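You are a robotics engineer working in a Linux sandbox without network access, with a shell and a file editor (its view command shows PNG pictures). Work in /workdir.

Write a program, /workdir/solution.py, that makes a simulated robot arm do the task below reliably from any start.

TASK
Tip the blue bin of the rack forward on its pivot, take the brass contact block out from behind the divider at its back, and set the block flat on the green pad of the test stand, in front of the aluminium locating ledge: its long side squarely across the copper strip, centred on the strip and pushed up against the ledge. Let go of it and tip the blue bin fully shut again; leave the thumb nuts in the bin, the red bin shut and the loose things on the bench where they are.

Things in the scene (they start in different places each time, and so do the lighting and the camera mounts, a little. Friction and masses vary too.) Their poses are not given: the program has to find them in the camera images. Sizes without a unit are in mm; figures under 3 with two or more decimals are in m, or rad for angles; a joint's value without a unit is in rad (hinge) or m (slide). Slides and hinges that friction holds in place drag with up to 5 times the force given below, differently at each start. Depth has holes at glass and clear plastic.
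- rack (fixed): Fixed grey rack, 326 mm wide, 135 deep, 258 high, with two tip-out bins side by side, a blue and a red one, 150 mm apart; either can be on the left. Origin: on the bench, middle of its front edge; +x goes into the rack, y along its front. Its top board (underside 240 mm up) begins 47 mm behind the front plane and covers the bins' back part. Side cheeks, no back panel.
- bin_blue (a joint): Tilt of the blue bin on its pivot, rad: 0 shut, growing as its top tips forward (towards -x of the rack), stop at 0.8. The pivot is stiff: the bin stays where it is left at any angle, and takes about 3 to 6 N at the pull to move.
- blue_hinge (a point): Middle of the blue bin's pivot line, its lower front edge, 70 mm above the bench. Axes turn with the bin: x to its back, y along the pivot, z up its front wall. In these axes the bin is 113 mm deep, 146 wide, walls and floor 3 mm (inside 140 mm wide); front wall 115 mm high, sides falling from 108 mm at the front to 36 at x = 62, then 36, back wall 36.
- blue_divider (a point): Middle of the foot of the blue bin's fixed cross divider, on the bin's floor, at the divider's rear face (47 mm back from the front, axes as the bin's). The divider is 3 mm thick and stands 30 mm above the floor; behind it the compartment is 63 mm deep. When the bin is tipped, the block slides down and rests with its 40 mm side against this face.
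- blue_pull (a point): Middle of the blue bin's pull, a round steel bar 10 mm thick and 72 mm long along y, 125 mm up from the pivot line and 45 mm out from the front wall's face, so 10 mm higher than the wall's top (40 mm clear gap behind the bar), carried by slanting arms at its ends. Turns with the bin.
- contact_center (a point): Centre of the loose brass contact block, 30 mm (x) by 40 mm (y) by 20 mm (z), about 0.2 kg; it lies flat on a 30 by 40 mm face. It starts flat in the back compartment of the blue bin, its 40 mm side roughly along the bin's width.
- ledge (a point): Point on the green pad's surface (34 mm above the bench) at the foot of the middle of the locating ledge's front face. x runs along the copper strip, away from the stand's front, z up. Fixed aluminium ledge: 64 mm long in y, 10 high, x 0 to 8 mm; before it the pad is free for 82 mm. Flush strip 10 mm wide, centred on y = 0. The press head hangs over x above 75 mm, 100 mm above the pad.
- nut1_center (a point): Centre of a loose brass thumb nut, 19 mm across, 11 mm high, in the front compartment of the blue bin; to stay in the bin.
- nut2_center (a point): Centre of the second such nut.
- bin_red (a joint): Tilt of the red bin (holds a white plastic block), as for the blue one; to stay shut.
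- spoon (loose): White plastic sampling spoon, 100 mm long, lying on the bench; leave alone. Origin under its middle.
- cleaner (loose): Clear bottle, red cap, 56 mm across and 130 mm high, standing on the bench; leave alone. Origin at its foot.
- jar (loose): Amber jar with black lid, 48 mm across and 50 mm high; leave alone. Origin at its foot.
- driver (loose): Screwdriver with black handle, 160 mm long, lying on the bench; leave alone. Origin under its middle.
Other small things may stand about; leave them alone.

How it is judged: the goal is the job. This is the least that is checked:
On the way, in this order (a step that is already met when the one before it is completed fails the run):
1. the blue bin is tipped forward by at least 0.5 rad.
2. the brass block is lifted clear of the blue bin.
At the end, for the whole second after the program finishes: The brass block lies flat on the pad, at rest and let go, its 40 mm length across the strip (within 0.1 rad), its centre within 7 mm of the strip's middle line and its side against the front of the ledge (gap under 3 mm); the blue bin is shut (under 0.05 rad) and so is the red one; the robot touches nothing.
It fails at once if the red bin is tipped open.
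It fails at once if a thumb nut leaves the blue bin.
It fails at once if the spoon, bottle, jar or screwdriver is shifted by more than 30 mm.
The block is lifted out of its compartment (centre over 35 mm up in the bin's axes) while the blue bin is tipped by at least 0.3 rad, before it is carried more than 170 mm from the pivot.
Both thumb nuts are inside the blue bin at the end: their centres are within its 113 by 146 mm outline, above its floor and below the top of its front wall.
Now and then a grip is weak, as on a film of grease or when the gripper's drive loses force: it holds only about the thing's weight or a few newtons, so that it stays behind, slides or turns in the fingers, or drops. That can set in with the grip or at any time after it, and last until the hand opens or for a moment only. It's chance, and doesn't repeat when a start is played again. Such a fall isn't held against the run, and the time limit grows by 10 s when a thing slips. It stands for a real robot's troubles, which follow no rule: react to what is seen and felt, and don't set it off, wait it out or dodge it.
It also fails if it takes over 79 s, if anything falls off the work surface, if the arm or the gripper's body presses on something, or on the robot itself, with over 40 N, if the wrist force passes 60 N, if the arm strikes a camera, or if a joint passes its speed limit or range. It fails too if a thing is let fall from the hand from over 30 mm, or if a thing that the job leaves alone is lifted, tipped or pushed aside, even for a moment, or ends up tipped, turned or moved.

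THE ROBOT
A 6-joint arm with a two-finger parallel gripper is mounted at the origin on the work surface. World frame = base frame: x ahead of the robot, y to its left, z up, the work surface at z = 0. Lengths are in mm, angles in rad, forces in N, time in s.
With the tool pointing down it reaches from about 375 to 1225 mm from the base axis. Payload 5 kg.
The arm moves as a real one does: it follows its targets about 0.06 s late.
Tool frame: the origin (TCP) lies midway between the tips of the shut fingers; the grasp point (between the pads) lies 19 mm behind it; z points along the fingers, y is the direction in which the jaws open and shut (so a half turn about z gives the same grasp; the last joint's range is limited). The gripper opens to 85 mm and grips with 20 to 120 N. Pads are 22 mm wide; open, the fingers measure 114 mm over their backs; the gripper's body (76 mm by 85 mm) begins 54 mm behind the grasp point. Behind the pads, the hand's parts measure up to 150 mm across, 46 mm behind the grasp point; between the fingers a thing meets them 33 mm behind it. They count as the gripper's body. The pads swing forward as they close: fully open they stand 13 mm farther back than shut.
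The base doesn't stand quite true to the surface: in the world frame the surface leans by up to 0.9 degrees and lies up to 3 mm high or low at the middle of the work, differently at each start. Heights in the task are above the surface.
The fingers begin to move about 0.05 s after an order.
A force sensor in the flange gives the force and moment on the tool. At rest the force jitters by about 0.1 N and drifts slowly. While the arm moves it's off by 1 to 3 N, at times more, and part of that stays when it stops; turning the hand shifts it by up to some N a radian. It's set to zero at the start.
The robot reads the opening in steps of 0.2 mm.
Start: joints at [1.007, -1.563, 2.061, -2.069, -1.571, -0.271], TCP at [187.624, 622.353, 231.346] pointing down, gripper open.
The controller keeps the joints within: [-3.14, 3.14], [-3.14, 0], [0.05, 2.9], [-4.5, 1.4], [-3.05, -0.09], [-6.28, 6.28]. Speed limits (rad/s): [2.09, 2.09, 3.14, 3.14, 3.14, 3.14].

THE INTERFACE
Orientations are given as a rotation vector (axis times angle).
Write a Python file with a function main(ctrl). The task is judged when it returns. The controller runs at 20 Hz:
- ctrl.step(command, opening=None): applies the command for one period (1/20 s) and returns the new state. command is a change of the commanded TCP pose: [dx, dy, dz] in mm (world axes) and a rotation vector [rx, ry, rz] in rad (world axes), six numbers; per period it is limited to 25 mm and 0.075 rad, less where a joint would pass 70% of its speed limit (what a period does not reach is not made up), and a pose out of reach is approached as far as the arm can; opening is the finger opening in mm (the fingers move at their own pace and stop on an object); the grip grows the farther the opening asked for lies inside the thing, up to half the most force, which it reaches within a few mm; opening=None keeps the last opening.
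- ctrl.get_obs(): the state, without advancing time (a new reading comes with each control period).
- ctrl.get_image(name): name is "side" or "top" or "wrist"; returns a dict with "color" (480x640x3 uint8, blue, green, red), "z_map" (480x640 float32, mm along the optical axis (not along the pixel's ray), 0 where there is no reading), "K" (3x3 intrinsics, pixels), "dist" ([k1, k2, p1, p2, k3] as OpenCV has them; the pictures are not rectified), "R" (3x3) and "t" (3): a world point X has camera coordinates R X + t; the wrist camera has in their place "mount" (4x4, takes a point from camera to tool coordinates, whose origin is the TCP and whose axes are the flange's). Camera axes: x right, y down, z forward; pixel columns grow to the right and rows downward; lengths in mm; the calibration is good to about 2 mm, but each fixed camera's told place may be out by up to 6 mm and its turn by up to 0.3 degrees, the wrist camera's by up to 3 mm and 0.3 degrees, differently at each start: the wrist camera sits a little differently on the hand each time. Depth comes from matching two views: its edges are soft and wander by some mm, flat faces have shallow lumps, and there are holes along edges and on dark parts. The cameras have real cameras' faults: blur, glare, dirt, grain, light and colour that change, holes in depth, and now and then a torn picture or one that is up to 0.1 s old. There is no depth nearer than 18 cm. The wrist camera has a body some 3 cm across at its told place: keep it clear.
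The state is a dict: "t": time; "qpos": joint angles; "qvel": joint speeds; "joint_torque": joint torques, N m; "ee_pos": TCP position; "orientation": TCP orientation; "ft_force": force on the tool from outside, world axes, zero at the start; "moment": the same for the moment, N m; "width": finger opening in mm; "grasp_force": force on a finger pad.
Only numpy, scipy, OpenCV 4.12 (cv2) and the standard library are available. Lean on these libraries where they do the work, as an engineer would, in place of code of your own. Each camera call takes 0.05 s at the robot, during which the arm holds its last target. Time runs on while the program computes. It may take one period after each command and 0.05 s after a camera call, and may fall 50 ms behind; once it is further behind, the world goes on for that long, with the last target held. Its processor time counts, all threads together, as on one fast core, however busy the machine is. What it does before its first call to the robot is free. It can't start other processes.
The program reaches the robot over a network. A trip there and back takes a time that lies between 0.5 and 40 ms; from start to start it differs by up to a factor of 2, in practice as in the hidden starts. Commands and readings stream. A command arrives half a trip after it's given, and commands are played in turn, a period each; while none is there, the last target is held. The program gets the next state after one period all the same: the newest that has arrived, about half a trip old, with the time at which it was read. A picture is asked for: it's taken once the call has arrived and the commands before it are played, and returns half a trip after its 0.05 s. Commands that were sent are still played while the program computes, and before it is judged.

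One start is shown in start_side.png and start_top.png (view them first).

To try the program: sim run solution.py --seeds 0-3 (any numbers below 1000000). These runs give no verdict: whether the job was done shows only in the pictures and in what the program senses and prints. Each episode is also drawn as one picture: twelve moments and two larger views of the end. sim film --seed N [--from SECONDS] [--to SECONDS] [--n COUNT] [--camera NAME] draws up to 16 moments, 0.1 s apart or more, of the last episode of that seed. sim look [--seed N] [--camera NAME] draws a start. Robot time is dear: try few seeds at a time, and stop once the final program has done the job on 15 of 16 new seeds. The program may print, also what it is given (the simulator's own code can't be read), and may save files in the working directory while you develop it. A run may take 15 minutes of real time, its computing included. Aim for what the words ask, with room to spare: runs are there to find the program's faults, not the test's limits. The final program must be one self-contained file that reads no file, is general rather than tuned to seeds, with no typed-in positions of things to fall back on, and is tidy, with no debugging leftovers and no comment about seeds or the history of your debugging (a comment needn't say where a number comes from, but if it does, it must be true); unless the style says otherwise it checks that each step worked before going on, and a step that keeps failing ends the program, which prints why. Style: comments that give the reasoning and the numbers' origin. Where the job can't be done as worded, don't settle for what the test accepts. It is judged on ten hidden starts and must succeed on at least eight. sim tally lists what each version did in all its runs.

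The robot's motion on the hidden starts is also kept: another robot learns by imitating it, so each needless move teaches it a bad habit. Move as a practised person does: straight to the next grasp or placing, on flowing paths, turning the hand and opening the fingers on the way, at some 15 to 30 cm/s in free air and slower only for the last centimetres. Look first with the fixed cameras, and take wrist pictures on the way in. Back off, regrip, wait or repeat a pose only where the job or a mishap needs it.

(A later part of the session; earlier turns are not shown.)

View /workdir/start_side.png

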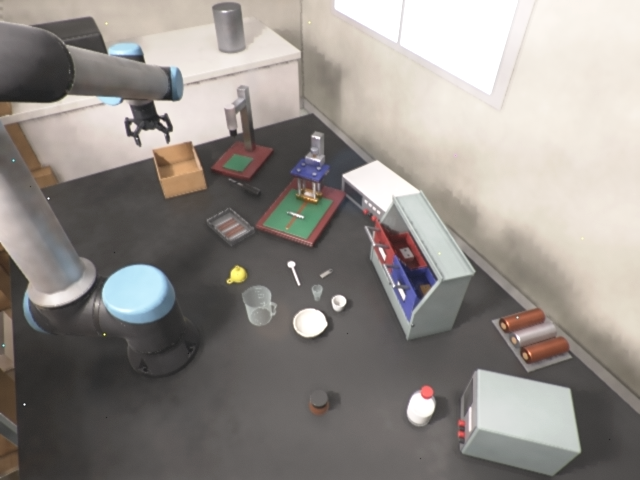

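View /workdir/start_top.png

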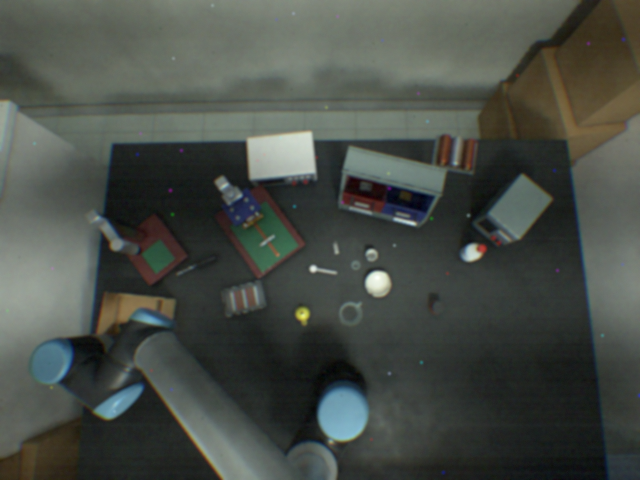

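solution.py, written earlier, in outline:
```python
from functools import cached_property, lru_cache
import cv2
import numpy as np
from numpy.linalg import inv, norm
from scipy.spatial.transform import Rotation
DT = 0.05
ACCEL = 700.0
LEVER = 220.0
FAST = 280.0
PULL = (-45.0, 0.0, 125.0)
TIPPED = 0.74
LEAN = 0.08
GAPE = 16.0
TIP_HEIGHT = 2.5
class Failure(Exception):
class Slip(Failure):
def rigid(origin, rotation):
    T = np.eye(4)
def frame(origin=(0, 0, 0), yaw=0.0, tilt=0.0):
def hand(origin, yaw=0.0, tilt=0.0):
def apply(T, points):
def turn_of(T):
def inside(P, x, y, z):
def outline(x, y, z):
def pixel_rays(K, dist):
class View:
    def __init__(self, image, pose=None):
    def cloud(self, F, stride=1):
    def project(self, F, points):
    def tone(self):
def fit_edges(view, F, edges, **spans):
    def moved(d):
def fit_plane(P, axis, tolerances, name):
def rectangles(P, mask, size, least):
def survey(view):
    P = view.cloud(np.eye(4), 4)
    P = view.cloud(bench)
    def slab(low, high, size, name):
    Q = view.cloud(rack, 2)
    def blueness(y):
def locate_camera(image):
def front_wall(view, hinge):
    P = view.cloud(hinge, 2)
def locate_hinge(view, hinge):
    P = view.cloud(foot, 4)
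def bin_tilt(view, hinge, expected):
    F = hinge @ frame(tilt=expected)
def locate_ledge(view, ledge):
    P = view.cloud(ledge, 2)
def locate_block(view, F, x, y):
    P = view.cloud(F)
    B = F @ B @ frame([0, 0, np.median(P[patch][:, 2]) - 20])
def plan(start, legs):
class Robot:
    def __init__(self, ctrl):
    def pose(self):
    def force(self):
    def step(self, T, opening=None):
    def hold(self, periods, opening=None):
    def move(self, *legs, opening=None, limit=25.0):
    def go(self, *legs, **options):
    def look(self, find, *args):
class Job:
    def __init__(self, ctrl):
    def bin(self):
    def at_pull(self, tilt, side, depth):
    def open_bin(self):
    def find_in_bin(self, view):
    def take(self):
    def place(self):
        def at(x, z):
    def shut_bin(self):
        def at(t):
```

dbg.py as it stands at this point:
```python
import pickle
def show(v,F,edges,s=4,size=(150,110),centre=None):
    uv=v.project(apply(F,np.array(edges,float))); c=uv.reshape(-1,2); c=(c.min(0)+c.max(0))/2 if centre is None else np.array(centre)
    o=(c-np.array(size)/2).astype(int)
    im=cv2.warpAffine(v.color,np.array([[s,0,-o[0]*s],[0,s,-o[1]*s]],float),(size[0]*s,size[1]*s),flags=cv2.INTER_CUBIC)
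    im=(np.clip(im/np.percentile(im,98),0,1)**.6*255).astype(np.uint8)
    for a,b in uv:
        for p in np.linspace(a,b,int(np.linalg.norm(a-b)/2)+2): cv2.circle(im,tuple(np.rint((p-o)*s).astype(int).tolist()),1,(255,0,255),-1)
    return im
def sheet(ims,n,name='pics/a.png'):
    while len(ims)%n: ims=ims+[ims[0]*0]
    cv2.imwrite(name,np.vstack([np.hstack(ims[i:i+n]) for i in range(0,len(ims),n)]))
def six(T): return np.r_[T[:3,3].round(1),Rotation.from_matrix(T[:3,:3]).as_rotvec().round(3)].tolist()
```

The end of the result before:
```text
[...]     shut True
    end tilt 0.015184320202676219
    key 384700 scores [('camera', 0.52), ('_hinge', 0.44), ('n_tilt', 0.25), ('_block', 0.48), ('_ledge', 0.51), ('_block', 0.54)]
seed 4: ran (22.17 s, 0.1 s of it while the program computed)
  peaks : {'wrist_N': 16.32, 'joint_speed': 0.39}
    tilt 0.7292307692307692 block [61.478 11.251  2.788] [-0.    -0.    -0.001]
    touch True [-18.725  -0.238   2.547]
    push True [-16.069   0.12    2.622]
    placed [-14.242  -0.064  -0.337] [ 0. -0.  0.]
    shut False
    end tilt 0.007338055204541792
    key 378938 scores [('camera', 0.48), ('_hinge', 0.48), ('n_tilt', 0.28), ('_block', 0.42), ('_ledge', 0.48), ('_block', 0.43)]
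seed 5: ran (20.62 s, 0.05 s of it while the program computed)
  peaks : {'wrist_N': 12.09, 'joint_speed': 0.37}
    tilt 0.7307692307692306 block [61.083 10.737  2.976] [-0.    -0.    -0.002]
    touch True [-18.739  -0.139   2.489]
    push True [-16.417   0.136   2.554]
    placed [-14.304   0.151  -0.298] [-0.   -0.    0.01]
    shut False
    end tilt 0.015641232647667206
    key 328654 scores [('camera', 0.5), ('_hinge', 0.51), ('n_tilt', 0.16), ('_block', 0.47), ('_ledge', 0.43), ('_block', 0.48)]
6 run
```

```bash
cd /workdir; cat > fits.py <<'E'
import sys
from solution import *
exec(open('dbg.py').read().replace('v.project(apply(F,np.array(edges,float)))','v.project(F,np.array(edges,float))'))
A=[];names=sys.argv[1].split(',')
for s in sys.argv[2:]:
    l=pickle.load(open(f'data/r{s}.pkl','rb'))
    for n,i,pose,F,e,sc in l['fits']:
        if any(k in n for k in names):
            big='block' not in n and 'hand' not in n
            im=show(View(l['im'][i][2],pose),F,e,*((2,(200,150)) if big else (4,(100,75))))
            cv2.putText(im,f'{s} {n} {sc:.2f}',(2,14),0,.5,(0,255,255));A.append(im)
sheet(A,4)
E
python3 fits.py tilt,block,ledge 0 1 3 5
cat > tr.py <<'E'
import sys,pickle,numpy as np
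from solution import *
np.set_printoptions(suppress=True,precision=1,linewidth=200)
l=pickle.load(open(f'data/r{sys.argv[1]}.pkl','rb')); t0,t1=map(float,sys.argv[2:4]); k=int(sys.argv[4]) if len(sys.argv)>4 else 1
f0=None
for w,o,c,op in l['tr'][::k]:
    if t0<=o['t']<=t1:
        f0=o['ft_force'] if f0 is None else f0
        F=l['ledge' if 'place' in w else 'hinge']
        print(round(o['t'],2),w,apply(inv(F),o['ee_pos']),round(norm(c[:3])*20),F[:3,:3].T@(o['ft_force']-f0),round(o['width'],1),round(o['grasp_force'],1))
E
python3 tr.py 3 3.8 23 2
```

View /workdir/pics/a.png

```text
3.87 open_bin:357 [-60.2  22.4 171.7] 177 [0. 0. 0.] 0.0 0.0
3.97 open_bin:357 [-51.1   8.3 171.7] 113 [ 0.5 -1.1  1.2] 0.0 0.0
4.07 open_bin:357 [-45.6  -0.3 171.7] 48 [ 0.9 -1.4  0.7] 0.0 0.0
4.17 open_bin:358 [-43.5  -3.6 171.8] 0 [ 0.5 -0.4  0.4] 0.0 0.0
4.27 open_bin:358 [-43.4  -3.7 171.7] 0 [0.3 0.4 0.4] 0.0 0.0
4.42 open_bin:359 [-43.2  -3.5 171.2] 31 [-0.9  0.3  1. ] 0.0 0.0
4.53 open_bin:359 [-41.4  -3.1 168. ] 72 [-1.2  0.4  1.3] 0.0 0.0
4.62 open_bin:359 [-37.7  -2.4 161.5] 95 [-1.6  0.3  1.4] 0.0 0.0
4.72 open_bin:359 [-32.9  -1.5 153.4] 94 [-0.1  0.6  0.5] 0.0 0.0
4.83 open_bin:359 [-28.5  -0.7 145.7] 90 [0.1 0.7 0.8] 0.0 0.0
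4.92 open_bin:359 [-25.1  -0.3 136.9] 105 [ 1.6 -0.1  0. ] 0.0 0.0
5.03 open_bin:359 [-23.6  -0.  126.6] 85 [ 1.2 -0.1  0.1] 0.0 0.0
5.12 open_bin:359 [-23.    0.1 119.3] 17 [ 0.6 -0.3 -0.2] 0.0 0.0
5.22 open_bin:360 [-23.4  -0.  117.4] 42 [ 1.2 -0.8  1. ] 0.0 0.0
5.33 open_bin:360 [-27.5  -0.1 115.6] 85 [ 8.9 -0.2  4.1] 0.0 4.2
5.42 open_bin:360 [-35.   -0.3 112.3] 106 [4.2 0.7 6.9] -0.0 2.3
5.53 open_bin:360 [-44.3  -0.3 107.2] 106 [3.3 0.3 5.7] -0.0 2.2
5.62 open_bin:360 [-53.2  -0.3 101.3] 106 [3.5 0.  6.3] -0.0 2.1
5.72 open_bin:360 [-61.5  -0.3  94.7] 106 [2.2 0.  7.4] -0.0 2.0
5.83 open_bin:360 [-69.3  -0.3  87.4] 106 [2.9 0.1 4.5] -0.0 1.4
5.92 open_bin:360 [-76.3  -0.3  79.4] 106 [0.7 1.2 5. ] -0.0 1.7
6.03 open_bin:360 [-82.7  -0.3  70.9] 106 [ 1.2 -0.3  4.4] -0.0 1.6
6.12 open_bin:360 [-88.3  -0.2  61.9] 97 [ 1.9 -1.3  4. ] -0.0 1.5
6.22 open_bin:360 [-92.6  -0.1  54.1] 42 [-0.2 -1.   2.8] -0.0 1.4
6.33 take:369 [-94.3  -0.1  51. ] 17 [ 1.9 -0.7  2.2] -0.0 1.7
6.42 take:369 [-95.1   0.1  53.4] 83 [ 0.5 -0.2 -1.4] 0.0 0.0
6.53 take:369 [-97.3   0.   62.5] 145 [-0.1 -0.3 -1. ] 0.0 0.0
6.62 take:369 [-102.7   -0.    75.8] 132 [0.2 1.4 1.2] 0.0 0.0
6.72 take:369 [-106.3   -0.    88.6] 113 [0.2 0.8 0.3] 0.0 0.0
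6.83 take:369 [-103.6   -0.1   99.1] 105 [-0.8 -0.2  0. ] 0.0 0.0
6.92 take:369 [-95.4  -0.  107.1] 161 [-0.6  0.1  0. ] 0.0 0.0
7.03 take:369 [-81.9   0.  115.5] 178 [ 0.8 -1.  -0.3] 0.0 0.0
7.12 take:369 [-65.4  -0.  122.2] 175 [ 1.1  0.3 -1.7] 0.0 0.0
7.22 take:369 [-50.1  -0.1 127.4] 112 [ 1.6  0.2 -0.4] 0.0 0.0
7.33 take:369 [-40.4  -0.1 130.6] 48 [ 0.7 -0.8  0.3] 0.0 0.0
7.42 take:371 [-36.7  -0.  131.8] 0 [0.3 0.2 0. ] 0.0 0.0
7.53 take:371 [-36.4   0.  131.9] 0 [-0.1 -0.3 -0.4] 0.0 0.0
7.68 take:373 [-35.9   0.1 131.2] 49 [-1.  -0.3  0.9] 4.7 0.0
7.78 take:373 [-31.9   0.6 127.1] 115 [-1.2 -1.2  1.3] 19.6 0.0
7.88 take:373 [-23.5   1.7 117.8] 181 [-0.6 -0.9  2.4] 34.6 0.0
7.98 take:373 [-11.6   3.4 104.3] 194 [-1.1 -0.6  1.1] 49.5 0.0
8.08 take:373 [ 0.9  5.1 90.1] 161 [1.2 0.7 0. ] 56.0 0.0
8.18 take:373 [11.3  5.9 78.3] 124 [ 0.3 -1.1 -0.3] 56.0 0.0
8.28 take:373 [19.6  6.  69.1] 115 [-0.4  0.2  0.8] 56.0 0.0
8.38 take:373 [26.7  6.  61.4] 70 [ 0.2 -0.9  0.9] 56.0 0.0
8.48 take:373 [31.4  6.  56.4] 58 [ 0.3 -0.1  0.3] 56.0 0.0
8.58 take:373 [35.3  6.  52.1] 58 [0.6 0.1 0.3] 56.0 0.0
8.68 take:373 [39.2  6.  48. ] 48 [ 0.4 -0.1  0.5] 56.0 0.0
8.78 take:375 [41.6  6.  45.3] 0 [ 0.2  0.  -0.4] 56.0 0.0
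8.88 take:375 [41.9  6.  45. ] 0 [ 0.  -0.2 -0. ] 44.1 0.0
8.98 take:375 [41.9  6.  45.2] 0 [-0.1  0.4  1.4] 38.5 63.7
9.08 take:377 [41.2  5.9 45.8] 52 [ 3.3  0.7 -1.5] 38.5 63.3
9.18 take:377 [37.   6.  50.4] 117 [ 4.6 -0.2 -0.9] 38.5 63.3
9.28 take:377 [29.2  6.  58.9] 150 [ 2.9 -0.1 -0.8] 38.5 63.3
9.38 take:377 [18.1  5.9 70.8] 220 [ 0.1 -0.6 -3.4] 38.5 63.3
9.48 take:377 [ 2.4  6.  87.5] 279 [ 1.5 -1.3 -1.7] 38.5 63.3
9.58 take:377 [-16.4   6.4 107.6] 279 [ 0.2 -1.6 -0. ] 38.5 63.3
9.68 take:377 [-37.2  10.  125.8] 276 [ 0.7 -2.   0. ] 38.5 63.3
9.78 take:377 [-59.4  18.2 139.7] 268 [-0.5 -0.5 -0.6] 38.5 63.3
9.88 take:377 [-80.5  29.8 148.5] 233 [ 0.9 -1.  -0.7] 38.5 63.3
9.98 take:377 [-97.8  44.4 153.4] 228 [-0.1 -2.  -3.2] 38.5 63.3
10.08 take:377 [-109.7   63.2  155. ] 219 [-0.3  0.6 -1.6] 38.5 63.3
10.18 take:377 [-114.6   84.2  153.1] 219 [-1.  -0.4 -1.9] 38.5 63.3
10.28 take:377 [-115.1  106.6  148.7] 245 [ 0.7 -2.9 -0.8] 38.5 63.3
10.38 take:377 [-115.1  130.6  143.7] 245 [-0.5  0.7 -1.7] 38.5 63.3
10.48 take:377 [-115.2  154.7  138.8] 245 [-1.6 -0.8 -2.2] 38.5 63.2
10.58 take:377 [-115.2  178.8  134. ] 245 [ 0.5 -0.6 -2.5] 38.5 63.2
10.68 take:377 [-115.2  202.8  129.2] 245 [-1.  -1.6 -2.5] 38.5 63.2
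10.78 take:377 [-115.2  226.9  124.3] 245 [-1.7 -0.3 -2.7] 38.5 63.2
10.88 take:377 [-115.2  250.9  119.5] 245 [-0.5 -0.5 -2.8] 38.5 63.2
10.98 take:377 [-115.2  275.   114.7] 245 [ 0.5 -2.2 -1.9] 38.5 63.2
11.08 take:377 [-115.3  299.1  109.8] 245 [-0.7 -0.2 -3.1] 38.5 63.2
11.18 take:377 [-115.3  323.1  105. ] 245 [ 0.4  0.7 -2.1] 38.5 63.2
11.28 take:377 [-115.3  347.2  100.2] 245 [-0.8 -1.9 -2.2] 38.5 63.2
11.38 take:377 [-115.3  371.2   95.3] 245 [ 0.3 -1.1 -0.4] 38.5 63.2
11.48 take:377 [-115.3  395.2   90.5] 230 [-1.7 -1.1 -2.3] 38.5 63.2
11.58 take:377 [-115.3  416.5   86.2] 169 [-0.3 -0.3 -0.5] 38.5 63.2
11.68 take:377 [-115.3  432.2   83.1] 107 [ 0.3 -0.6 -1.6] 38.5 63.2
11.78 take:377 [-115.4  441.8   81.1] 46 [-0.7 -1.2 -1.9] 38.5 63.2
11.88 place:382 [-35.1 -10.6 114.3] 0 [-0.4 -1.1 -1.3] 38.5 63.2
11.98 place:382 [-35.  -10.4 114.1] 0 [-1.  -1.1 -1.6] 38.5 63.2
12.2 place:387 [-34.9 -10.3 113.5] 39 [-2.3 -0.9 -0.4] 38.5 63.2
12.3 place:387 [-34.1  -9.9 109. ] 91 [-2.5 -0.3  0.6] 38.5 63.2
12.4 place:387 [-32.5  -8.7  99.4] 142 [-1.6 -1.   0.9] 38.5 63.2
12.5 place:387 [-30.  -7.  85.] 167 [-1.1 -2.2 -0.2] 38.5 63.2
12.6 place:387 [-27.2  -5.   68.7] 167 [-1.7 -1.1 -0.5] 38.5 63.2
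12.7 place:387 [-24.4  -3.   52.4] 158 [ 0.1 -0.2 -1.4] 38.5 63.2
12.8 place:387 [-21.9  -1.2  37.8] 121 [-1.2 -1.3 -0.8] 38.5 63.2
12.9 place:387 [-20.   -0.2  25.7] 102 [ 0.8 -1.3 -1.6] 38.5 63.2
13.0 place:387 [-19.5   0.2  16.1] 68 [-1.2 -0.6 -1.1] 38.5 63.2
13.1 place:387 [-19.3   0.2   9.3] 50 [-1.6 -1.  -1.2] 38.5 63.2
13.2 place:388 [-19.3   0.2   5.4] 5 [-1.4 -0.8 -1.3] 38.5 63.2
13.3 place:388 [-19.2   0.1   4.7] 10 [-1.7 -1.  -0.5] 38.5 63.2
13.4 place:388 [-19.1   0.1   3.9] 10 [-1.5 -1.  -0.4] 38.5 63.2
13.5 place:388 [-19.1   0.1   3. ] 10 [-0.9 -0.9 -0.7] 38.5 63.2
13.6 place:388 [-18.6  -0.3   2.6] 12 [-2.4 -0.1 11.1] 38.5 64.8
13.7 place:390 [-18.7  -0.    2.8] 6 [-1.3 -0.9 -0.7] 38.5 63.2
13.8 place:392 [-18.6   0.1   3. ] 5 [-1.8 -0.8 -0.5] 38.5 63.2
13.9 place:392 [-18.1   0.1   2.9] 10 [-1.7 -0.8 -0.8] 38.5 63.2
14.0 place:392 [-17.2   0.1   2.9] 10 [-1.5 -0.5 -0.5] 38.5 63.2
14.1 place:392 [-16.2   0.1   2.9] 10 [-1.6 -0.3 -0.7] 38.5 63.2
14.2 place:392 [-15.2   0.1   2.9] 10 [-1.4 -0.6 -1.1] 38.5 63.2
14.3 place:392 [-15.    0.1   2.7] 21 [-15.3  -0.2  12.8] 38.5 64.7
14.4 place:394 [-15.2   0.2   2.7] 0 [-1.7 -1.   1.1] 43.2 0.0
14.5 place:394 [-15.    0.1   2.8] 0 [-1.5 -1.   1. ] 55.6 0.0
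14.6 place:395 [-15.2   0.2   3.6] 51 [-1.9 -1.  -0.1] 56.0 0.0
14.7 place:395 [-15.5   0.3   9.7] 120 [-1.7 -0.3 -0.1] 56.0 0.0
14.8 place:395 [-15.9   0.2  22.3] 170 [-1.5 -1.4  0. ] 56.0 0.0
14.9 place:395 [-17.2  -1.2  39.3] 166 [-1.4 -0.6  0.9] 56.0 0.0
15.0 place:395 [-21.2  -4.4  55.7] 200 [-0.6 -0.6 -0.6] 56.0 0.0
15.1 place:395 [-26.8  -8.6  73.4] 163 [-1.5 -1.1  3.6] 56.0 0.0
15.2 place:395 [-31.2 -12.1  87.8] 103 [-2.  -0.9  2.6] 56.0 0.0
15.3 place:395 [-33.9 -14.3  96.7] 44 [-2.8 -1.5  1.4] 56.0 0.0
15.4 place:396 [-34.9 -15.1 100. ] 0 [-1.4 -1.   0.8] 56.0 0.0
15.5 place:396 [-35.  -15.1 100.1] 0 [-1.1 -1.2  0.5] 56.0 0.0
15.67 shut_bin:406 [-111.6  442.2   66.3] 45 [ 1.3 -0.2  0.7] 51.3 0.0
15.77 shut_bin:406 [-112.6  436.9   66.7] 106 [ 0.4 -0.6 -0.4] 36.5 0.0
15.87 shut_bin:406 [-114.4  425.6   67.8] 166 [ 0.6 -0.8  0.1] 21.4 0.0
15.97 shut_bin:406 [-117.3  408.4   69.4] 226 [ 1.6 -1.8 -0.2] 6.5 0.0
16.07 shut_bin:406 [-121.1  386.    71.4] 242 [-2.4 -2.  -1.7] 0.0 0.0
16.17 shut_bin:406 [-125.2  362.2   73.6] 242 [-0.2 -1.3  0.1] 0.0 0.0
16.27 shut_bin:406 [-129.3  338.4   75.7] 242 [ 0.5 -0.6  2. ] 0.0 0.0
16.37 shut_bin:406 [-133.3  314.7   77.9] 242 [-1.  -1.8  1.5] 0.0 0.0
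16.47 shut_bin:406 [-137.4  290.9   80. ] 242 [-0.3 -1.1 -0.3] 0.0 0.0
16.57 shut_bin:406 [-141.4  267.2   82.2] 242 [ 0.5 -0.7  1.7] 0.0 0.0
16.67 shut_bin:406 [-145.4  243.5   84.3] 242 [-0.6 -1.7  1.7] 0.0 0.0
16.77 shut_bin:406 [-149.5  219.7   86.5] 242 [ 0.4 -0.2  0.6] 0.0 0.0
16.87 shut_bin:406 [-153.5  196.    88.6] 242 [-0.1  1.3 -0.9] 0.0 0.0
16.97 shut_bin:406 [-157.6  172.3   90.8] 242 [-0.3  0.5  1.8] 0.0 0.0
17.07 shut_bin:406 [-161.6  148.5   92.9] 242 [-0.7  0.8  1.2] 0.0 0.0
17.17 shut_bin:406 [-165.6  124.8   95.1] 242 [ 0.5  1.4 -2. ] 0.0 0.0
17.27 shut_bin:406 [-169.4  101.3   97. ] 237 [ 0.7 -0.6 -1.5] 0.0 0.0
17.37 shut_bin:406 [-170.2   77.4   96.5] 252 [ 0.1 -0.9  0.1] 0.0 0.0
17.47 shut_bin:406 [-166.2   53.    91.8] 258 [ 0.2 -0.6 -0.2] 0.0 0.0
17.57 shut_bin:406 [-158.9   31.    84. ] 198 [-0.9 -0.4  0.1] 0.0 0.0
17.67 shut_bin:406 [-152.3   14.7   76.9] 141 [ 0.9 -1.8  0.4] 0.0 0.0
17.77 shut_bin:406 [-146.3    4.    69.6] 142 [ 0.8 -0.7  1.3] 0.0 0.0
17.87 shut_bin:406 [-140.1   -0.1   58.8] 110 [-1.3  0.4 -0.1] 0.0 0.0
17.97 shut_bin:406 [-135.    -0.1   48.6] 110 [ 0.3 -0.6  0.7] 0.0 0.0
18.07 shut_bin:406 [-130.1   -0.    38.8] 109 [-0.4 -0.5  0.7] 0.0 0.0
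18.17 shut_bin:406 [-125.7    0.    30. ] 52 [ 1.4 -1.5 -0.5] 0.0 0.0
18.27 shut_bin:407 [-123.9    0.1   26.1] 15 [ 0.3  0.2 -0.6] 0.0 0.0
18.37 shut_bin:407 [-123.2    0.2   28.1] 54 [-0.7  0.2 -0.2] 0.0 0.0
18.47 shut_bin:407 [-121.4    0.1   33.8] 86 [-1.1  0.5 -0.7] 0.0 0.0
18.57 shut_bin:407 [-118.5    0.2   42.2] 110 [-0.9  0.4 -2.8] 0.0 1.1
18.67 shut_bin:407 [-114.     0.2   52.4] 110 [-2.8  0.5 -2.2] 0.0 1.1
18.77 shut_bin:407 [-108.8    0.1   62.3] 110 [-2.3  0.1 -2.5] 0.0 1.1
18.87 shut_bin:407 [-102.9    0.1   71.6] 110 [-2.4 -0.1 -1.9] 0.0 1.1
18.97 shut_bin:407 [-96.4   0.1  80.3] 110 [-2.   0.7 -1.4] 0.0 1.1
19.07 shut_bin:407 [-89.1   0.1  88.6] 110 [-0.9 -0.4 -1.8] 0.0 1.1
19.17 shut_bin:407 [-81.3   0.1  96.3] 109 [-1.2 -0.5 -2.4] 0.0 1.1
19.27 shut_bin:407 [-72.9   0.1 103.3] 102 [-2.2 -0.4 -0.6] 0.0 1.0
19.37 shut_bin:407 [-65.4   0.  108.7] 44 [-1.  -0.5 -1. ] 0.0 1.0
19.47 shut_bin:408 [-62.3  -0.  110.9] 4 [-1.1 -0.4 -1.5] 0.0 1.0
19.57 shut_bin:408 [-62.   0. 111.] 8 [-2.5 -1.4 -0.6] 0.0 1.2
19.67 shut_bin:408 [-61.4   0.  111.3] 8 [-2.  -1.4 -1.3] 0.0 1.1
19.77 shut_bin:408 [-60.7   0.  111.7] 8 [-1.6 -1.3 -1.1] 0.0 1.0
19.87 shut_bin:408 [-60.1   0.1 112.1] 8 [-1.7 -0.6 -1.4] 0.0 1.0
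19.97 shut_bin:408 [-59.4   0.1 112.5] 8 [-2.4 -0.4 -1.1] 0.0 1.0
20.07 shut_bin:408 [-58.7   0.1 112.9] 8 [-5.3 -0.6 -2.7] 0.0 2.7
20.17 shut_bin:408 [-58.6   0.1 112.9] 22 [-9.4 -1.4  0.4] 0.0 4.6
20.27 shut_bin:409 [-59.3   0.  112.8] 38 [ 0.9 -0.5  0.8] 0.0 0.0
20.37 shut_bin:409 [-63.1   0.  112.9] 52 [-0.5  0.1 -0.5] 0.0 0.0
20.47 shut_bin:409 [-66.2   0.1 116.9] 88 [ 0.  -0.7 -0.1] 0.0 0.0
20.57 shut_bin:409 [-67.1   0.1 126.7] 144 [ 1.7 -0.1 -0.2] 0.0 0.0
20.67 shut_bin:409 [-68.2   0.  140.9] 126 [-0.3 -1.2  0.8] 0.0 0.0
20.77 shut_bin:409 [-69.3  -0.  152.8] 70 [-1.4 -1.   0.2] 0.0 0.0
20.87 shut_bin:409 [-69.8  -0.1 159. ] 14 [0.  0.3 1.7] 0.0 0.0
20.97 shut_bin:410 [-70.   -0.1 160.2] 0 [0.3 0.2 0.3] 0.0 0.0
```

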